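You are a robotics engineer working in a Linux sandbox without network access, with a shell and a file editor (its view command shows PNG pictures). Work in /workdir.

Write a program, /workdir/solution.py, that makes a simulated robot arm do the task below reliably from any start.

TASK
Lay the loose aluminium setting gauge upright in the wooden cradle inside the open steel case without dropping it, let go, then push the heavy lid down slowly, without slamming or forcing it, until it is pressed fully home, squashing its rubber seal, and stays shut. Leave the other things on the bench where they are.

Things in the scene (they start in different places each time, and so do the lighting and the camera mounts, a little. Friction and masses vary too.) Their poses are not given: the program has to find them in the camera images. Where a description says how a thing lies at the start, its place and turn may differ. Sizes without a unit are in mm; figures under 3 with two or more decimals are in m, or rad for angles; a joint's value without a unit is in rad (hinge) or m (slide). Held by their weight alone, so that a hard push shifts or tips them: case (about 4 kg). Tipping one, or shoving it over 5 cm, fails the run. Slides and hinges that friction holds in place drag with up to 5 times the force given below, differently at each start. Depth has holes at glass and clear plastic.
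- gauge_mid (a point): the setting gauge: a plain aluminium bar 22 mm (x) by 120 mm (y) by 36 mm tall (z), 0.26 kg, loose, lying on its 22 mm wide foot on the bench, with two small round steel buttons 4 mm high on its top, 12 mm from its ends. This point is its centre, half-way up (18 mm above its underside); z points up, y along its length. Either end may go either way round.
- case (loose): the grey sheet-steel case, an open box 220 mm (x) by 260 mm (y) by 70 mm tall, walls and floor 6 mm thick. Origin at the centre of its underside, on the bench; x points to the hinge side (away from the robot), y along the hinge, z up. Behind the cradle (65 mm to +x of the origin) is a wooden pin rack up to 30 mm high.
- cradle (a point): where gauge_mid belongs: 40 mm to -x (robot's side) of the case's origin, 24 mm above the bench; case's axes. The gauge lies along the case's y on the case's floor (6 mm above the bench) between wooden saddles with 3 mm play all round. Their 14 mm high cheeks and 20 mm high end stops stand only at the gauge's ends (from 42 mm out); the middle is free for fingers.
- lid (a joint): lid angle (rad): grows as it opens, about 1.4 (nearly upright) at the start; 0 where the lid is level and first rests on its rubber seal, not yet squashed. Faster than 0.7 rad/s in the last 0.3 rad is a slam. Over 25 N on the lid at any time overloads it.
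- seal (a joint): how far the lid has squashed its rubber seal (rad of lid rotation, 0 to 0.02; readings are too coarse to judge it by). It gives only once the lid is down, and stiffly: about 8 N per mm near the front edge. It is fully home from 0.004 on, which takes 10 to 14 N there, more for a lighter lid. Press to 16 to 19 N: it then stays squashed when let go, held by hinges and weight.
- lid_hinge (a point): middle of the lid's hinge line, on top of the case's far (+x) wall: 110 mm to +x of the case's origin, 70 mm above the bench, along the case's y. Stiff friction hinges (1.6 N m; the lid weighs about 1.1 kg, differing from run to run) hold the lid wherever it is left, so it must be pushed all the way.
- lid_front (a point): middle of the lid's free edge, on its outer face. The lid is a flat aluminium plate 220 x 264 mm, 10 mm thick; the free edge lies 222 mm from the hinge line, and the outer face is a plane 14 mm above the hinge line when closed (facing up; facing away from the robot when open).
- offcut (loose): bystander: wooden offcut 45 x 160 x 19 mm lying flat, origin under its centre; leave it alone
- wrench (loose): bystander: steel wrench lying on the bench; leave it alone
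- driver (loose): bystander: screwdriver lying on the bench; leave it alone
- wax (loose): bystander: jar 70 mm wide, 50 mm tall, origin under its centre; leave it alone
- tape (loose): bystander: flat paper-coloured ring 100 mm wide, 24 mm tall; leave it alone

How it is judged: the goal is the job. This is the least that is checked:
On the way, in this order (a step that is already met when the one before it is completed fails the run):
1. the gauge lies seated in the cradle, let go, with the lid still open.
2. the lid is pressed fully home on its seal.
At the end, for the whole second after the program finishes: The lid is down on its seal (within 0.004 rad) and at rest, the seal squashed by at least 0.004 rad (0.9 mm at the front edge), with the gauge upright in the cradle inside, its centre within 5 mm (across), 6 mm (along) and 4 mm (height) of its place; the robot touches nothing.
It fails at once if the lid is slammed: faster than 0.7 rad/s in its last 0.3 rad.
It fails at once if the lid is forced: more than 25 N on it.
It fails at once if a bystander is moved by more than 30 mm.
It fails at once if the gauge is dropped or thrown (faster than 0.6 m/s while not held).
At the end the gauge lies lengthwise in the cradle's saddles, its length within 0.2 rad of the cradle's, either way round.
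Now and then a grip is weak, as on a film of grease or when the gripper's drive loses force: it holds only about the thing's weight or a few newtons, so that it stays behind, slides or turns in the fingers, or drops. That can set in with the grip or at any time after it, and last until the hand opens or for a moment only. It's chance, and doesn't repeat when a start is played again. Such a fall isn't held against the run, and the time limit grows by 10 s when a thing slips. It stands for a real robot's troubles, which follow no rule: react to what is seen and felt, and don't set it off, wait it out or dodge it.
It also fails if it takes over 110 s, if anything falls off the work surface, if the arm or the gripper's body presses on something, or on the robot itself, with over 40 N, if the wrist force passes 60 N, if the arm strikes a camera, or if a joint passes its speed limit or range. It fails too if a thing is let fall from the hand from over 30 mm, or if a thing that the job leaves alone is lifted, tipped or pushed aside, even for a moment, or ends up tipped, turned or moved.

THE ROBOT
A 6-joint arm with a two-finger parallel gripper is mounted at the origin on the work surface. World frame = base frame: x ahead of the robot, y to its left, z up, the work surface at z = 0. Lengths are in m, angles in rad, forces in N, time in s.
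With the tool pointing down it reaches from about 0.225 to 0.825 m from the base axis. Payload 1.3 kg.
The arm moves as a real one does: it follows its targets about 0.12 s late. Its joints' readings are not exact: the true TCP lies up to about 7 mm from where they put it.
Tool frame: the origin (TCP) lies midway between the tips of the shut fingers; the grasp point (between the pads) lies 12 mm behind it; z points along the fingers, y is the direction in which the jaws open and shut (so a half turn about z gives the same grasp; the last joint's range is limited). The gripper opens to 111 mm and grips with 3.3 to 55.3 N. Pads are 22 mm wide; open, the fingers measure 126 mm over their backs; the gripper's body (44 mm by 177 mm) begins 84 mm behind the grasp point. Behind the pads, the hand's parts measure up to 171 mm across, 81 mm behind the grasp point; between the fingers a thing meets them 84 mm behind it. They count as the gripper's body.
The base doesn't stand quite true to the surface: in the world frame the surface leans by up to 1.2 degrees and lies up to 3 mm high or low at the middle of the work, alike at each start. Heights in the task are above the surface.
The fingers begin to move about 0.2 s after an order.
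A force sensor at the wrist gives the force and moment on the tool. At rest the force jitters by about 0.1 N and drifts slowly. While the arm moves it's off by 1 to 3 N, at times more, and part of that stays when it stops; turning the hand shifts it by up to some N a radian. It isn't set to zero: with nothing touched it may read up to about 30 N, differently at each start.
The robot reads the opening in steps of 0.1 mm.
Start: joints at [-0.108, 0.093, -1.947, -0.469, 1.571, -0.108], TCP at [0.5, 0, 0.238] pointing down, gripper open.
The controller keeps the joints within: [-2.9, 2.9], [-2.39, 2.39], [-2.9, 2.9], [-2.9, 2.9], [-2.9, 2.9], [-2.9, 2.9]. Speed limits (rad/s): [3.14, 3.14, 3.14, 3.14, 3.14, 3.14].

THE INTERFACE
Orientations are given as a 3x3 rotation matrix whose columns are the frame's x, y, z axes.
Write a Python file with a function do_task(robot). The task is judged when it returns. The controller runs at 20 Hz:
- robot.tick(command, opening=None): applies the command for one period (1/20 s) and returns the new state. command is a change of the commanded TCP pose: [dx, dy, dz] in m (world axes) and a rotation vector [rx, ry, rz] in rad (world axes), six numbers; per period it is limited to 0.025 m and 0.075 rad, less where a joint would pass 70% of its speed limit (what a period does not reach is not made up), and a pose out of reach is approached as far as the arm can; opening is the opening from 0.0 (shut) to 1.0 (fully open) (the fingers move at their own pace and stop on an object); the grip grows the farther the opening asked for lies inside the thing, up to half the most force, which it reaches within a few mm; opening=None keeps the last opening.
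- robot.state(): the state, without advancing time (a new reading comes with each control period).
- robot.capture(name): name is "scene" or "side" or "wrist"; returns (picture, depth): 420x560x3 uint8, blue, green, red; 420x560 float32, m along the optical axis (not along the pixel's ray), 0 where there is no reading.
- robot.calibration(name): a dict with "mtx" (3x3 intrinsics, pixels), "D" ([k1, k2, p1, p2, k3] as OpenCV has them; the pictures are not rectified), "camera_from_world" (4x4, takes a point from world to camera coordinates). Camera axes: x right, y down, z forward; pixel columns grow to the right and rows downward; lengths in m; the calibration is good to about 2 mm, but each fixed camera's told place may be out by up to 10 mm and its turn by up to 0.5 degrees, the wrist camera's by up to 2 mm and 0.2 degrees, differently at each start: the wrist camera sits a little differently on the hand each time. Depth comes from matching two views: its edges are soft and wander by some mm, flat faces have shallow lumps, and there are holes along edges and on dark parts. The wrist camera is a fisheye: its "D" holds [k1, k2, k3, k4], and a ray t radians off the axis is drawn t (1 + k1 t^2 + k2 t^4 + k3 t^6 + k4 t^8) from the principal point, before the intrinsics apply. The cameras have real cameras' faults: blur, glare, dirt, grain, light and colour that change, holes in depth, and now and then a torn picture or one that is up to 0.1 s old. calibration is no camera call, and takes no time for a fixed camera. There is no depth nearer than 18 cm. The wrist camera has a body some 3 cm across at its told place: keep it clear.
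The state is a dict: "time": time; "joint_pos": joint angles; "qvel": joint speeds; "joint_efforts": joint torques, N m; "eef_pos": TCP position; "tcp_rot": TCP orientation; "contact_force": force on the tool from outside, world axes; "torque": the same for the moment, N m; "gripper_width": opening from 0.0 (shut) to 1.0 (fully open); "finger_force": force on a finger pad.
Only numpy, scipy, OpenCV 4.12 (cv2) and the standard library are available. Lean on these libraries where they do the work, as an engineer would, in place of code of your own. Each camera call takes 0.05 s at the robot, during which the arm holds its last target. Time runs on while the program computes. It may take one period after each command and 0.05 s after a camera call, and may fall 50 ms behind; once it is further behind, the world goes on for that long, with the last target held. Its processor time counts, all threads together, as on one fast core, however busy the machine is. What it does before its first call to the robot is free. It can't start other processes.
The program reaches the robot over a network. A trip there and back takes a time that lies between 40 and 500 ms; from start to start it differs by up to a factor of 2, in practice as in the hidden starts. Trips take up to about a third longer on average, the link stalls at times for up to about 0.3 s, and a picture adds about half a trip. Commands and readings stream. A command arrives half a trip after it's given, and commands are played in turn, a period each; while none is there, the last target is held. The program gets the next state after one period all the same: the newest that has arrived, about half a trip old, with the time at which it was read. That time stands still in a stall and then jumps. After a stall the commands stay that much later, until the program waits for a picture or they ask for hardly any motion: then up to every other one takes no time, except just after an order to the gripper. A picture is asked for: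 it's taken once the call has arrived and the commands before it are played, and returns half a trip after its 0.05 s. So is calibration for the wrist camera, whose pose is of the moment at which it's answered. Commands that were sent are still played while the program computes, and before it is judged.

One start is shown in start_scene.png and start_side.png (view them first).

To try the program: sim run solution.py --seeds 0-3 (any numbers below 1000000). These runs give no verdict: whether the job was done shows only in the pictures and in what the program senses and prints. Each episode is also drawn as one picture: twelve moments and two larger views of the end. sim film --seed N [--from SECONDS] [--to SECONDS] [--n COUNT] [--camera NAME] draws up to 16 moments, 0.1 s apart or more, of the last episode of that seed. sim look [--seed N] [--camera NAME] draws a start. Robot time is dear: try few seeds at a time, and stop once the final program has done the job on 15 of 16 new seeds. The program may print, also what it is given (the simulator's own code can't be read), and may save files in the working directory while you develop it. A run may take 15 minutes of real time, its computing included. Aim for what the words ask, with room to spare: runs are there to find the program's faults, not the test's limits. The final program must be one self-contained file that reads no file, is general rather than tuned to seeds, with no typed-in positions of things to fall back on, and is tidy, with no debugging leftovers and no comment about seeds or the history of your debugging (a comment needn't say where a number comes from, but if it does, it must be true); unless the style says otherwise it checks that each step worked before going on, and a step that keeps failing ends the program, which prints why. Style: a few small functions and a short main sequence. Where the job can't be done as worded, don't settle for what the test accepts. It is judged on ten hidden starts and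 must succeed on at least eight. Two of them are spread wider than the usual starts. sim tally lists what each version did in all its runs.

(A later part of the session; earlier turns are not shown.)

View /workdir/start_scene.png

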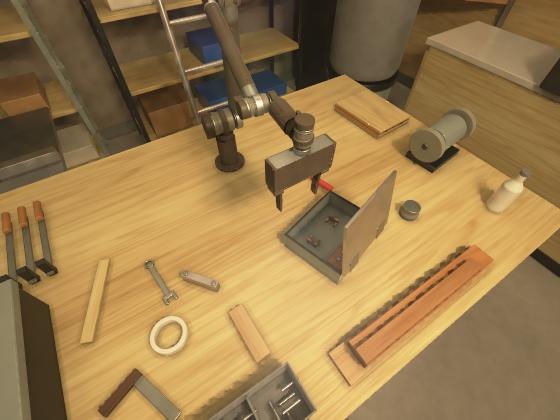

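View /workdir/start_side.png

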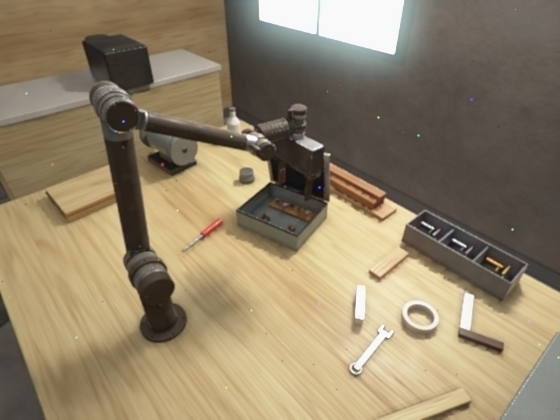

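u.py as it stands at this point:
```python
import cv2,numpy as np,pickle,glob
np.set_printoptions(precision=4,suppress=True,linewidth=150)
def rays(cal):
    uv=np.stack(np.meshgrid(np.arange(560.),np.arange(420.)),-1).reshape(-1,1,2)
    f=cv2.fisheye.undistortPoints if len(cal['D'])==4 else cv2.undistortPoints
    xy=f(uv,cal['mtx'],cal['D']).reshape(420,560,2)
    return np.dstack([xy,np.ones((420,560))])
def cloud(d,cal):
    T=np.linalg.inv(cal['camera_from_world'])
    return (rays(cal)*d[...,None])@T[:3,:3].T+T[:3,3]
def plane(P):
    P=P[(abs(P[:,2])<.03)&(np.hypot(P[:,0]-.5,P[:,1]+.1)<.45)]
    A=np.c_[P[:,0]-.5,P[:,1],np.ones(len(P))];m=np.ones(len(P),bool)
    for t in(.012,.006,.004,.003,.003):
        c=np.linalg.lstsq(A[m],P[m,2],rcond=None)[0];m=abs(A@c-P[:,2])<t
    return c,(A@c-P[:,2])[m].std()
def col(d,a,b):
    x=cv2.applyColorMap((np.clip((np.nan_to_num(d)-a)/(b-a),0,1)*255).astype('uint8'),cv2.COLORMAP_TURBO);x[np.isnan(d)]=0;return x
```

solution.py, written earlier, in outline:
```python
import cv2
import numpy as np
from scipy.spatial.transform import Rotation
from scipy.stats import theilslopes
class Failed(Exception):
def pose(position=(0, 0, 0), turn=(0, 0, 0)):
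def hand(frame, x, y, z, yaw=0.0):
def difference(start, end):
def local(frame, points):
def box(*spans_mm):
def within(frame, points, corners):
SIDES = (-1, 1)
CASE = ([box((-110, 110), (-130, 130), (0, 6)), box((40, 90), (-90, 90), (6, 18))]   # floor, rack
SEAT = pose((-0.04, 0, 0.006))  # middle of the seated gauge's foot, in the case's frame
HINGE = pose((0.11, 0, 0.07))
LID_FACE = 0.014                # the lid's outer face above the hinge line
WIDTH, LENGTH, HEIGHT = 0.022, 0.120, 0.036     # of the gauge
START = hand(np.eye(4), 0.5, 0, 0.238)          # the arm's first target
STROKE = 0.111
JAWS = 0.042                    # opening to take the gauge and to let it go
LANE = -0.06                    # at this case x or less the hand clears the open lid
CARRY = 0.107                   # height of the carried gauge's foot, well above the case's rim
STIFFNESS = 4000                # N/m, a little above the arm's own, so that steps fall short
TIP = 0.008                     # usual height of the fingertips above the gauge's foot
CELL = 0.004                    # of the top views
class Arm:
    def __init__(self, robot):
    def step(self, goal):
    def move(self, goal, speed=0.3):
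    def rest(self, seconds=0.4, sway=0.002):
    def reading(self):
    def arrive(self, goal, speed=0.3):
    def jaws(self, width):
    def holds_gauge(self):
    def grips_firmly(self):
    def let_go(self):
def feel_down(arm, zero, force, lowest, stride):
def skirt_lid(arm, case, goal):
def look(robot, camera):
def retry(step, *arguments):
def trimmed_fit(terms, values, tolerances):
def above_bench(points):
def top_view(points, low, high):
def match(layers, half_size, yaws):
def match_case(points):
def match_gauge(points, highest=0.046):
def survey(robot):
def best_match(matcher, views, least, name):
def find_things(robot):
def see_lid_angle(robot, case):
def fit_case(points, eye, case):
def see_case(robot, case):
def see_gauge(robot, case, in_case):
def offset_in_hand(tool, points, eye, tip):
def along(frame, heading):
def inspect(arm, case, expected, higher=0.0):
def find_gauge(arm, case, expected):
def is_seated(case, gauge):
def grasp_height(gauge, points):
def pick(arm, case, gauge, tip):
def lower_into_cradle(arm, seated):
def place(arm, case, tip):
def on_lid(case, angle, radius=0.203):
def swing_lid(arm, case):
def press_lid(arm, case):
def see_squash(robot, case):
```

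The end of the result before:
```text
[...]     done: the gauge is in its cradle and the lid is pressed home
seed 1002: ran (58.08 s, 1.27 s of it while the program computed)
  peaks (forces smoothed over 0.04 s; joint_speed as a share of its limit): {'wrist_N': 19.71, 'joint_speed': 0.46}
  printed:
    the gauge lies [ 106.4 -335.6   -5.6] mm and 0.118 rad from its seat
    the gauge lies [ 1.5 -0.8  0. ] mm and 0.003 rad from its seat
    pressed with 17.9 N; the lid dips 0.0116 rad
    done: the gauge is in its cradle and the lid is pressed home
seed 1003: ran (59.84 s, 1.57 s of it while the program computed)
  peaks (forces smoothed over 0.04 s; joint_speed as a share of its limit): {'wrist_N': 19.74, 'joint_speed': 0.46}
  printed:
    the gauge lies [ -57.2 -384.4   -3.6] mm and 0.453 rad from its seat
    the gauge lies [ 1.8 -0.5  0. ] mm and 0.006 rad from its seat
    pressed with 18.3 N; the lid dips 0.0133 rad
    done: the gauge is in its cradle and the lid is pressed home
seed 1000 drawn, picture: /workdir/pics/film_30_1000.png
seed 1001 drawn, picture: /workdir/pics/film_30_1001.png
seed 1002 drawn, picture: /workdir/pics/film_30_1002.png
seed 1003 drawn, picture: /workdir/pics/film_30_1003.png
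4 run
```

```bash
cd /workdir; cat > t2.py <<'E'
from u import *
import solution as S
class R:
    def __init__(s,c): s.c=c
    def capture(s,n): return s.c[1],s.c[2]
    def calibration(s,n): return s.c[3]
rng=np.random.default_rng(0)
for f in sorted(glob.glob('logs/*.pkl')):
    L,C=pickle.load(open(f,'rb'))
    V=[S.above_bench(S.look(R(c),c[0])[0]) for c in C[:2]]
    case=S.best_match(S.match_case,V,150,'c');sc=[]
    for v in V:
        s,g=S.match_gauge(v);s2,g2=S.match_gauge(v[np.linalg.norm(v[:,:2]-g[:2,3],axis=1)>.08]);sc+=[s,s2]
    W=[c for c in C if c[0]=='wrist'][0];P,e=S.look(R(W),'wrist');T=S.fit_case(P,e,case);out=[]
    for k in range(8):
        a=k*np.pi/4
        try: out.append(round(1e3*np.linalg.norm(S.difference(T,S.fit_case(P,e,T@S.pose((.025*np.cos(a),.025*np.sin(a),rng.choice([-.012,.012])),(.02,-.02,rng.choice([-.07,.07])))))[:3]),1))
        except S.Failed: out.append('F')
    print(f,sc,(S.difference(case,T)[[0,1,2,5]]*1e3).round(),*out)
E
python3 t2.py
```

View /workdir/pics/film_30_1002.png

```text
logs/19298.pkl [87.0, 17.0, 131.0, 24.0] [ 6.  2.  3. -6.] 0.1 0.1 0.0 0.0 0.1 0.1 0.1 0.1
logs/19336.pkl [141.0, 12.0, 123.0, 26.0] [ 5. 16.  6. 15.] 0.1 0.1 0.1 0.1 0.1 0.1 0.1 0.1
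logs/20896.pkl [137.0, 14.0, 134.0, 21.0] [ 0. -4.  6.  7.] 0.1 0.1 0.1 0.1 0.1 0.0 0.0 0.1
logs/21844.pkl [64.0, 14.0, 126.0, 32.0] [  6.  -4.   4. -10.] 0.1 0.1 0.0 0.1 0.1 0.1 0.0 0.1
logs/22327.pkl [141.0, 22.0, 124.0, 34.0] [10.  3.  5. 34.] 0.0 0.0 0.0 0.0 0.0 0.1 0.0 0.0
logs/22420.pkl [149.0, 20.0, 129.0, 28.0] [ 10.  -4.   4. -48.] 0.1 0.0 0.1 0.1 0.1 0.1 0.0 0.1
logs/22522.pkl [149.0, 15.0, 140.0, 17.0] [  0.   1.   4. -29.] 0.1 0.0 0.0 0.0 0.1 0.1 0.0 0.0
logs/22931.pkl [118.0, 24.0, 121.0, 25.0] [12.  4.  7.  1.] 0.0 0.0 0.1 0.0 0.0 0.1 0.0 0.1
logs/23304.pkl [151.0, 25.0, 137.0, 29.0] [  4. -10.   4.  33.] 0.0 0.0 0.1 0.0 0.1 0.0 0.0 0.0
logs/23536.pkl [120.0, 30.0, 132.0, 26.0] [  1.   1.   7. -25.] 0.1 0.0 0.1 0.0 0.0 0.1 0.1 0.0
logs/24165.pkl [148.0, 14.0, 118.0, 21.0] [11.  1.  5. 17.] 0.0 0.0 0.0 0.0 0.0 0.0 0.1 0.0
logs/24176.pkl [153.0, 14.0, 105.0, 36.0] [  5.   2.   7. -22.] 0.1 0.1 0.0 0.1 0.1 0.0 0.0 0.0
logs/24348.pkl [154.0, 17.0, 114.0, 20.0] [ 6.  9.  7. 32.] 0.0 0.0 0.0 0.1 0.0 0.0 0.0 0.1
logs/24529.pkl [119.0, 18.0, 130.0, 32.0] [ 14.  -3.   6. -31.] 0.1 0.1 0.0 0.0 0.0 0.0 0.0 0.1
logs/24720.pkl [153.0, 22.0, 126.0, 23.0] [ 6. -3.  7. -0.] 0.0 0.1 0.0 0.0 0.0 0.0 0.0 0.1
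logs/25222.pkl [139.0, 29.0, 126.0, 24.0] [  4.   6.   7. -31.] 0.1 0.0 0.1 0.1 0.0 0.1 0.0 0.0
logs/25469.pkl [150.0, 16.0, 130.0, 36.0] [  3.  -1.   3. -40.] 0.1 0.0 0.0 0.0 0.0 0.0 0.0 0.0
logs/25677.pkl [143.0, 13.0, 123.0, 29.0] [14. -9.  9.  9.] 0.0 0.1 0.0 0.0 0.0 0.0 0.1 0.1
logs/25771.pkl [144.0, 18.0, 120.0, 20.0] [-7. -0.  4. -3.] 0.1 0.1 0.0 0.0 0.0 0.1 0.1 0.1
logs/26294.pkl [153.0, 13.0, 130.0, 25.0] [-3.  8.  5. -9.] 0.1 0.0 0.1 0.1 0.1 0.0 0.0 0.0
```

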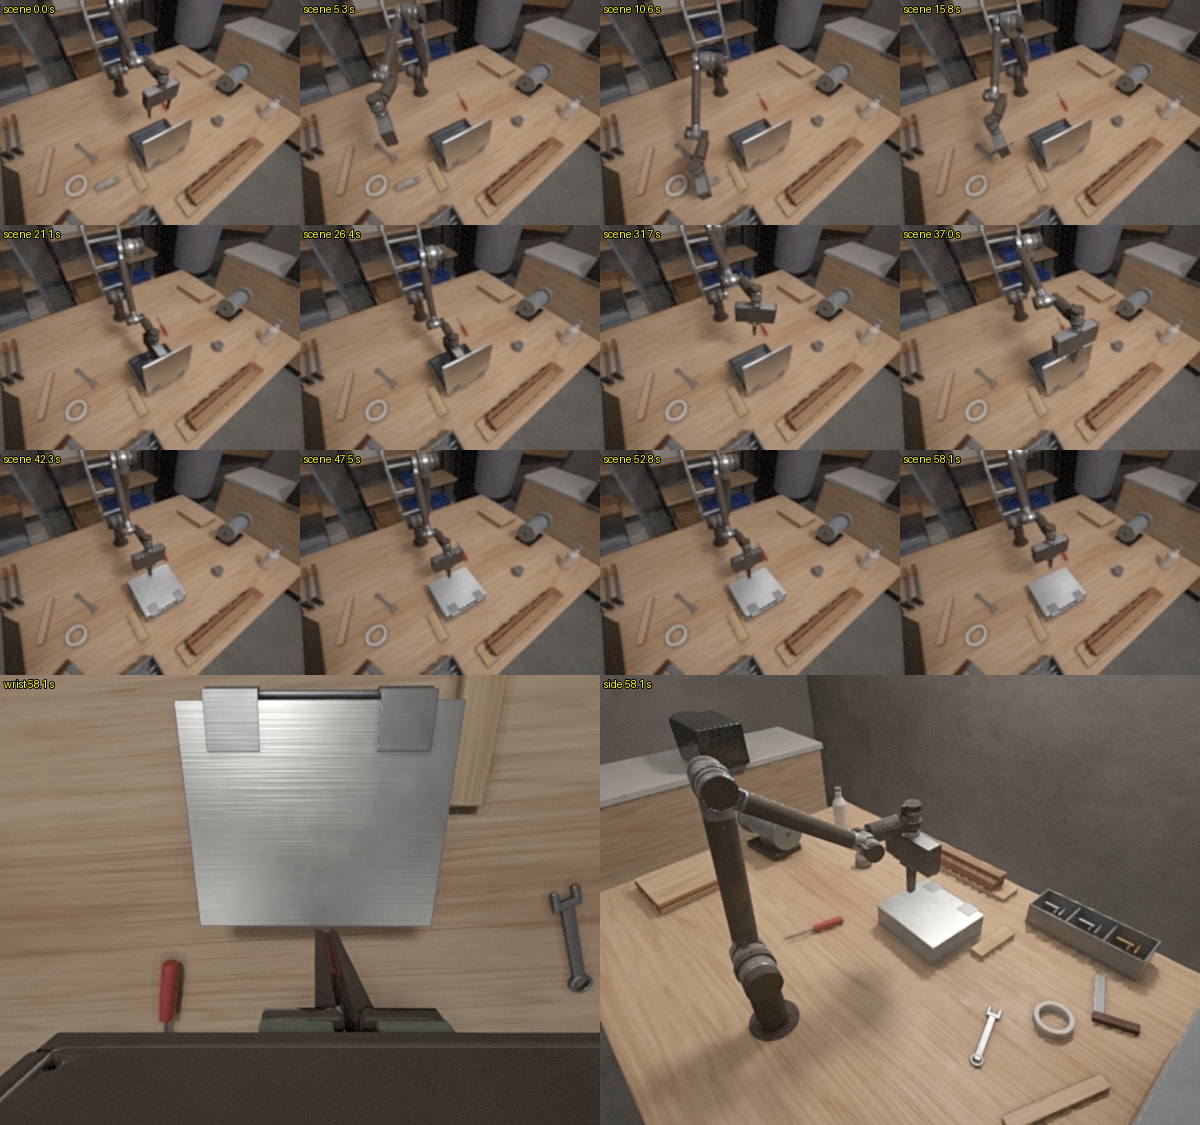

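```bash
cd /workdir; for r in 1004-1007 1008-1011 1012-1015; do sim run solution.py --seeds $r | grep -v "printed:"; done; md5sum solution.py
```

```text
seed 1004: ran (62.98 s, 1.5 s of it while the program computed)
  peaks (forces smoothed over 0.04 s; joint_speed as a share of its limit): {'wrist_N': 19.23, 'joint_speed': 0.45}
    the gauge lies [  84.5 -451.6   -4.7] mm and 0.656 rad from its seat
    the gauge lies [ 2.1 -0.2 -0.1] mm and 0.000 rad from its seat
    pressed with 17.6 N; the lid dips 0.0111 rad
    done: the gauge is in its cradle and the lid is pressed home
seed 1005: ran (60.28 s, 1.32 s of it while the program computed)
  peaks (forces smoothed over 0.04 s; joint_speed as a share of its limit): {'wrist_N': 20.45, 'joint_speed': 0.45}
    the gauge lies [  64.2 -237.4   -5.6] mm and 1.506 rad from its seat
    the gauge lies [ 1.4  1.  -0.1] mm and 0.006 rad from its seat
    pressed with 18.8 N; the lid dips 0.0135 rad
    done: the gauge is in its cradle and the lid is pressed home
seed 1006: ran (57.58 s, 1.36 s of it while the program computed)
  peaks (forces smoothed over 0.04 s; joint_speed as a share of its limit): {'wrist_N': 20.52, 'joint_speed': 0.46}
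    the gauge lies [ 151.1 -267.    -6.1] mm and 0.510 rad from its seat
    the gauge lies [ 1.6 -0.2 -0.1] mm and 0.007 rad from its seat
    pressed with 18.5 N; the lid dips 0.0129 rad
    done: the gauge is in its cradle and the lid is pressed home
seed 1007: ran (62.77 s, 1.52 s of it while the program computed)
  peaks (forces smoothed over 0.04 s; joint_speed as a share of its limit): {'wrist_N': 18.4, 'joint_speed': 0.44}
    the gauge lies [  53.5 -557.6   -0.8] mm and 1.161 rad from its seat
    the gauge lies [ 1.1  1.1 -0. ] mm and 0.001 rad from its seat
    pressed with 17.0 N; the lid dips 0.0116 rad
    done: the gauge is in its cradle and the lid is pressed home
seed 1004 drawn, picture: /workdir/pics/film_34_1004.png
seed 1005 drawn, picture: /workdir/pics/film_34_1005.png
seed 1006 drawn, picture: /workdir/pics/film_34_1006.png
seed 1007 drawn, picture: /workdir/pics/film_34_1007.png
4 run
seed 1008: ran (57.23 s, 1.53 s of it while the program computed)
  peaks (forces smoothed over 0.04 s; joint_speed as a share of its limit): {'wrist_N': 20.51, 'joint_speed': 0.46}
    the gauge lies [ -92.6 -382.1   -3.5] mm and 0.277 rad from its seat
    the gauge lies [ 1.4  0.8 -0.1] mm and 0.003 rad from its seat
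    pressed with 17.9 N; the lid dips 0.0123 rad
    done: the gauge is in its cradle and the lid is pressed home
seed 1009: ran (62.33 s, 1.35 s of it while the program computed)
  peaks (forces smoothed over 0.04 s; joint_speed as a share of its limit): {'wrist_N': 19.8, 'joint_speed': 0.48}
    the gauge lies [ 194.2 -473.5   -2.7] mm and 0.342 rad from its seat
    the gauge lies [ 1.5  0.5 -0.2] mm and 0.004 rad from its seat
    pressed with 18.3 N; the lid dips 0.0138 rad
    done: the gauge is in its cradle and the lid is pressed home
seed 1010: ran (59.53 s, 1.43 s of it while the program computed)
  peaks (forces smoothed over 0.04 s; joint_speed as a share of its limit): {'wrist_N': 20.67, 'joint_speed': 0.45}
    the gauge lies [  13.9 -383.2   -5.4] mm and 1.310 rad from its seat
    the gauge lies [ 2.2  0.5 -0.2] mm and 0.001 rad from its seat
    pressed with 18.1 N; the lid dips 0.0116 rad
    done: the gauge is in its cradle and the lid is pressed home
seed 1011: ran (61.62 s, 1.46 s of it while the program computed)
  peaks (forces smoothed over 0.04 s; joint_speed as a share of its limit): {'wrist_N': 19.6, 'joint_speed': 0.45}
    the gauge lies [  13.2 -338.9   -5.2] mm and 0.849 rad from its seat
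    the gauge lies [ 2.4  0.6 -0.1] mm and 0.002 rad from its seat
    pressed with 18.2 N; the lid dips 0.0129 rad
    done: the gauge is in its cradle and the lid is pressed home
seed 1008 drawn, picture: /workdir/pics/film_38_1008.png
seed 1009 drawn, picture: /workdir/pics/film_38_1009.png
seed 1010 drawn, picture: /workdir/pics/film_38_1010.png
seed 1011 drawn, picture: /workdir/pics/film_38_1011.png
4 run
seed 1012: ran (60.23 s, 1.54 s of it while the program computed)
  peaks (forces smoothed over 0.04 s; joint_speed as a share of its limit): {'wrist_N': 19.9, 'joint_speed': 0.45}
    the gauge lies [ -77.  -399.8   -3.5] mm and 0.384 rad from its seat
    the gauge lies [ 1.5  0.5 -0. ] mm and 0.003 rad from its seat
    pressed with 18.6 N; the lid dips 0.0122 rad
    done: the gauge is in its cradle and the lid is pressed home
seed 1013: ran (60.98 s, 1.6 s of it while the program computed)
  peaks (forces smoothed over 0.04 s; joint_speed as a share of its limit): {'wrist_N': 19.72, 'joint_speed': 0.5}
    the gauge lies [-169.5 -366.    -4.2] mm and 1.433 rad from its seat
    the gauge lies [ 1.2 -0.  -0. ] mm and 0.001 rad from its seat
    pressed with 17.3 N; the lid dips 0.0116 rad
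    done: the gauge is in its cradle and the lid is pressed home
seed 1014: ran (64.59 s, 1.67 s of it while the program computed)
  peaks (forces smoothed over 0.04 s; joint_speed as a share of its limit): {'wrist_N': 20.39, 'joint_speed': 0.45}
    the gauge lies [-152.7 -519.8   -1.1] mm and 0.991 rad from its seat
    the gauge lies [ 2.8  2.4 -0. ] mm and 0.003 rad from its seat
    pressed with 18.5 N; the lid dips 0.0124 rad
    done: the gauge is in its cradle and the lid is pressed home
seed 1015: ran (56.42 s, 1.37 s of it while the program computed)
  peaks (forces smoothed over 0.04 s; joint_speed as a share of its limit): {'wrist_N': 19.57, 'joint_speed': 0.49}
    the gauge lies [ -57.9 -278.9   -3.9] mm and 0.858 rad from its seat
    the gauge lies [ 0.7  1.2 -0.1] mm and 0.002 rad from its seat
    pressed with 18.0 N; the lid dips 0.0133 rad
    done: the gauge is in its cradle and the lid is pressed home
seed 1012 drawn, picture: /workdir/pics/film_42_1012.png
seed 1013 drawn, picture: /workdir/pics/film_42_1013.png
seed 1014 drawn, picture: /workdir/pics/film_42_1014.png
seed 1015 drawn, picture: /workdir/pics/film_42_1015.png
4 run
7fe9abf232997c44e2569709b4f61c36  solution.py
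```

```bash
cd /workdir; python3 -c "
import cv2,glob,numpy as np
t=[]
for s in range(1000,1016):
    m=cv2.imread(glob.glob(f'pics/film_*_{s}.png')[0]);t.append(cv2.resize(np.hstack([m[70:225,20:260],m[520:675,920:1160]]),None,fx=1.25,fy=1.25))
t+= [t[0]*0]*2
cv2.imwrite('m.png',np.vstack([np.hstack(t[i:i+3]) for i in range(0,18,3)]))"; sim film --seed 1005 --from 6 --to 19 --n 12 --camera side | tee f.txt; cp $(grep -o '/workdir/pics/[^ ]*png' f.txt) m2.png; sim tally
```

View /workdir/m.png

View /workdir/m2.png

```text
picture: /workdir/pics/part_0_1005.png
versions 1-1: 4 runs
version 2, probe.py: 1 runs, on seeds 1; peak wrist force 2 N, highest fall 0 mm, largest shift of a thing to be left alone 0 mm
version 3, dev.py: 2 runs, on seeds 0-1; peak wrist force 21 N, highest fall 0 mm, largest shift of a thing to be left alone 0 mm
version 4, dev.py: 4 runs, on seeds 0,2-4; peak wrist force 18 N, highest fall 0 mm, largest shift of a thing to be left alone 0 mm
version 5, dev.py: 8 runs, on seeds 5-12; peak wrist force 20 N, highest fall 0 mm, largest shift of a thing to be left alone 0 mm
version 6, inj_a.py: 1 runs, on seeds 13; peak wrist force 20 N, highest fall 0 mm, largest shift of a thing to be left alone 0 mm
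version 7, inj_b.py: 1 runs, on seeds 14; peak wrist force 24 N, highest fall 0 mm, largest shift of a thing to be left alone 0 mm
version 8, inj_c.py: 1 runs, on seeds 15; peak wrist force 20 N, highest fall 67 mm, largest shift of a thing to be left alone 0 mm
version 9, inj_d.py: 1 runs, on seeds 16; peak wrist force 20 N, highest fall 0 mm, largest shift of a thing to be left alone 0 mm
version 10, inj_e.py: 1 runs, on seeds 17; peak wrist force 18 N, highest fall 0 mm, largest shift of a thing to be left alone 0 mm
version 11, inj_b.py: 1 runs, on seeds 18; peak wrist force 19 N, highest fall 0 mm, largest shift of a thing to be left alone 0 mm
version 12, inj_d.py: 1 runs, on seeds 19; peak wrist force 18 N, highest fall 0 mm, largest shift of a thing to be left alone 0 mm
version 13, solution.py as it stands: 16 runs, on seeds 1000-1015; peak wrist force 21 N, highest fall 0 mm, largest shift of a thing to be left alone 0 mm
```

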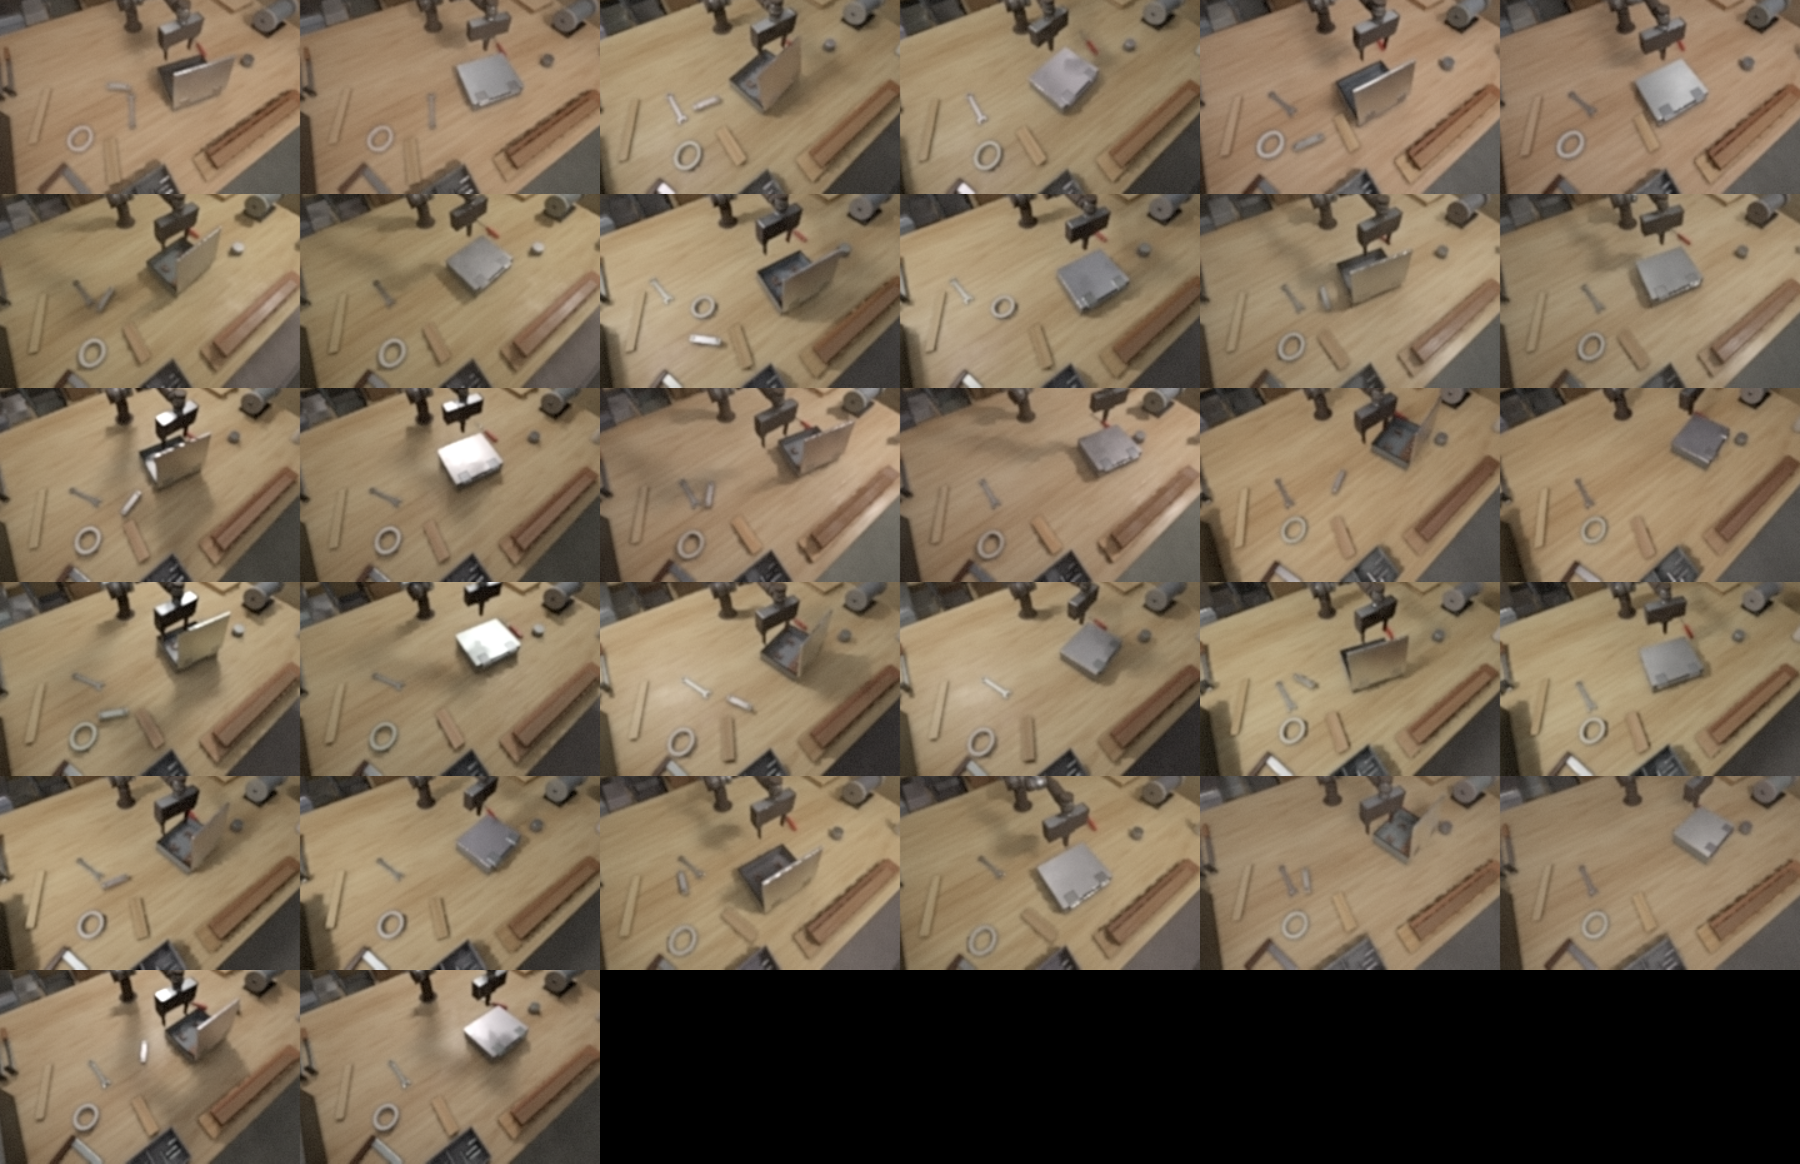

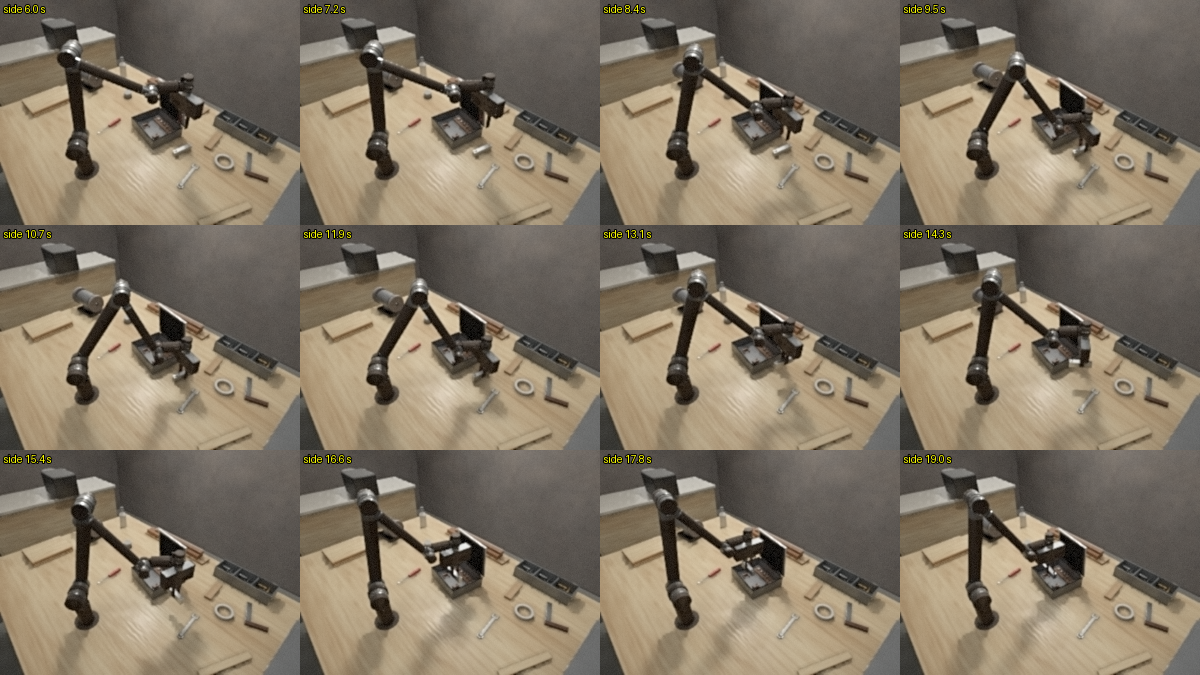

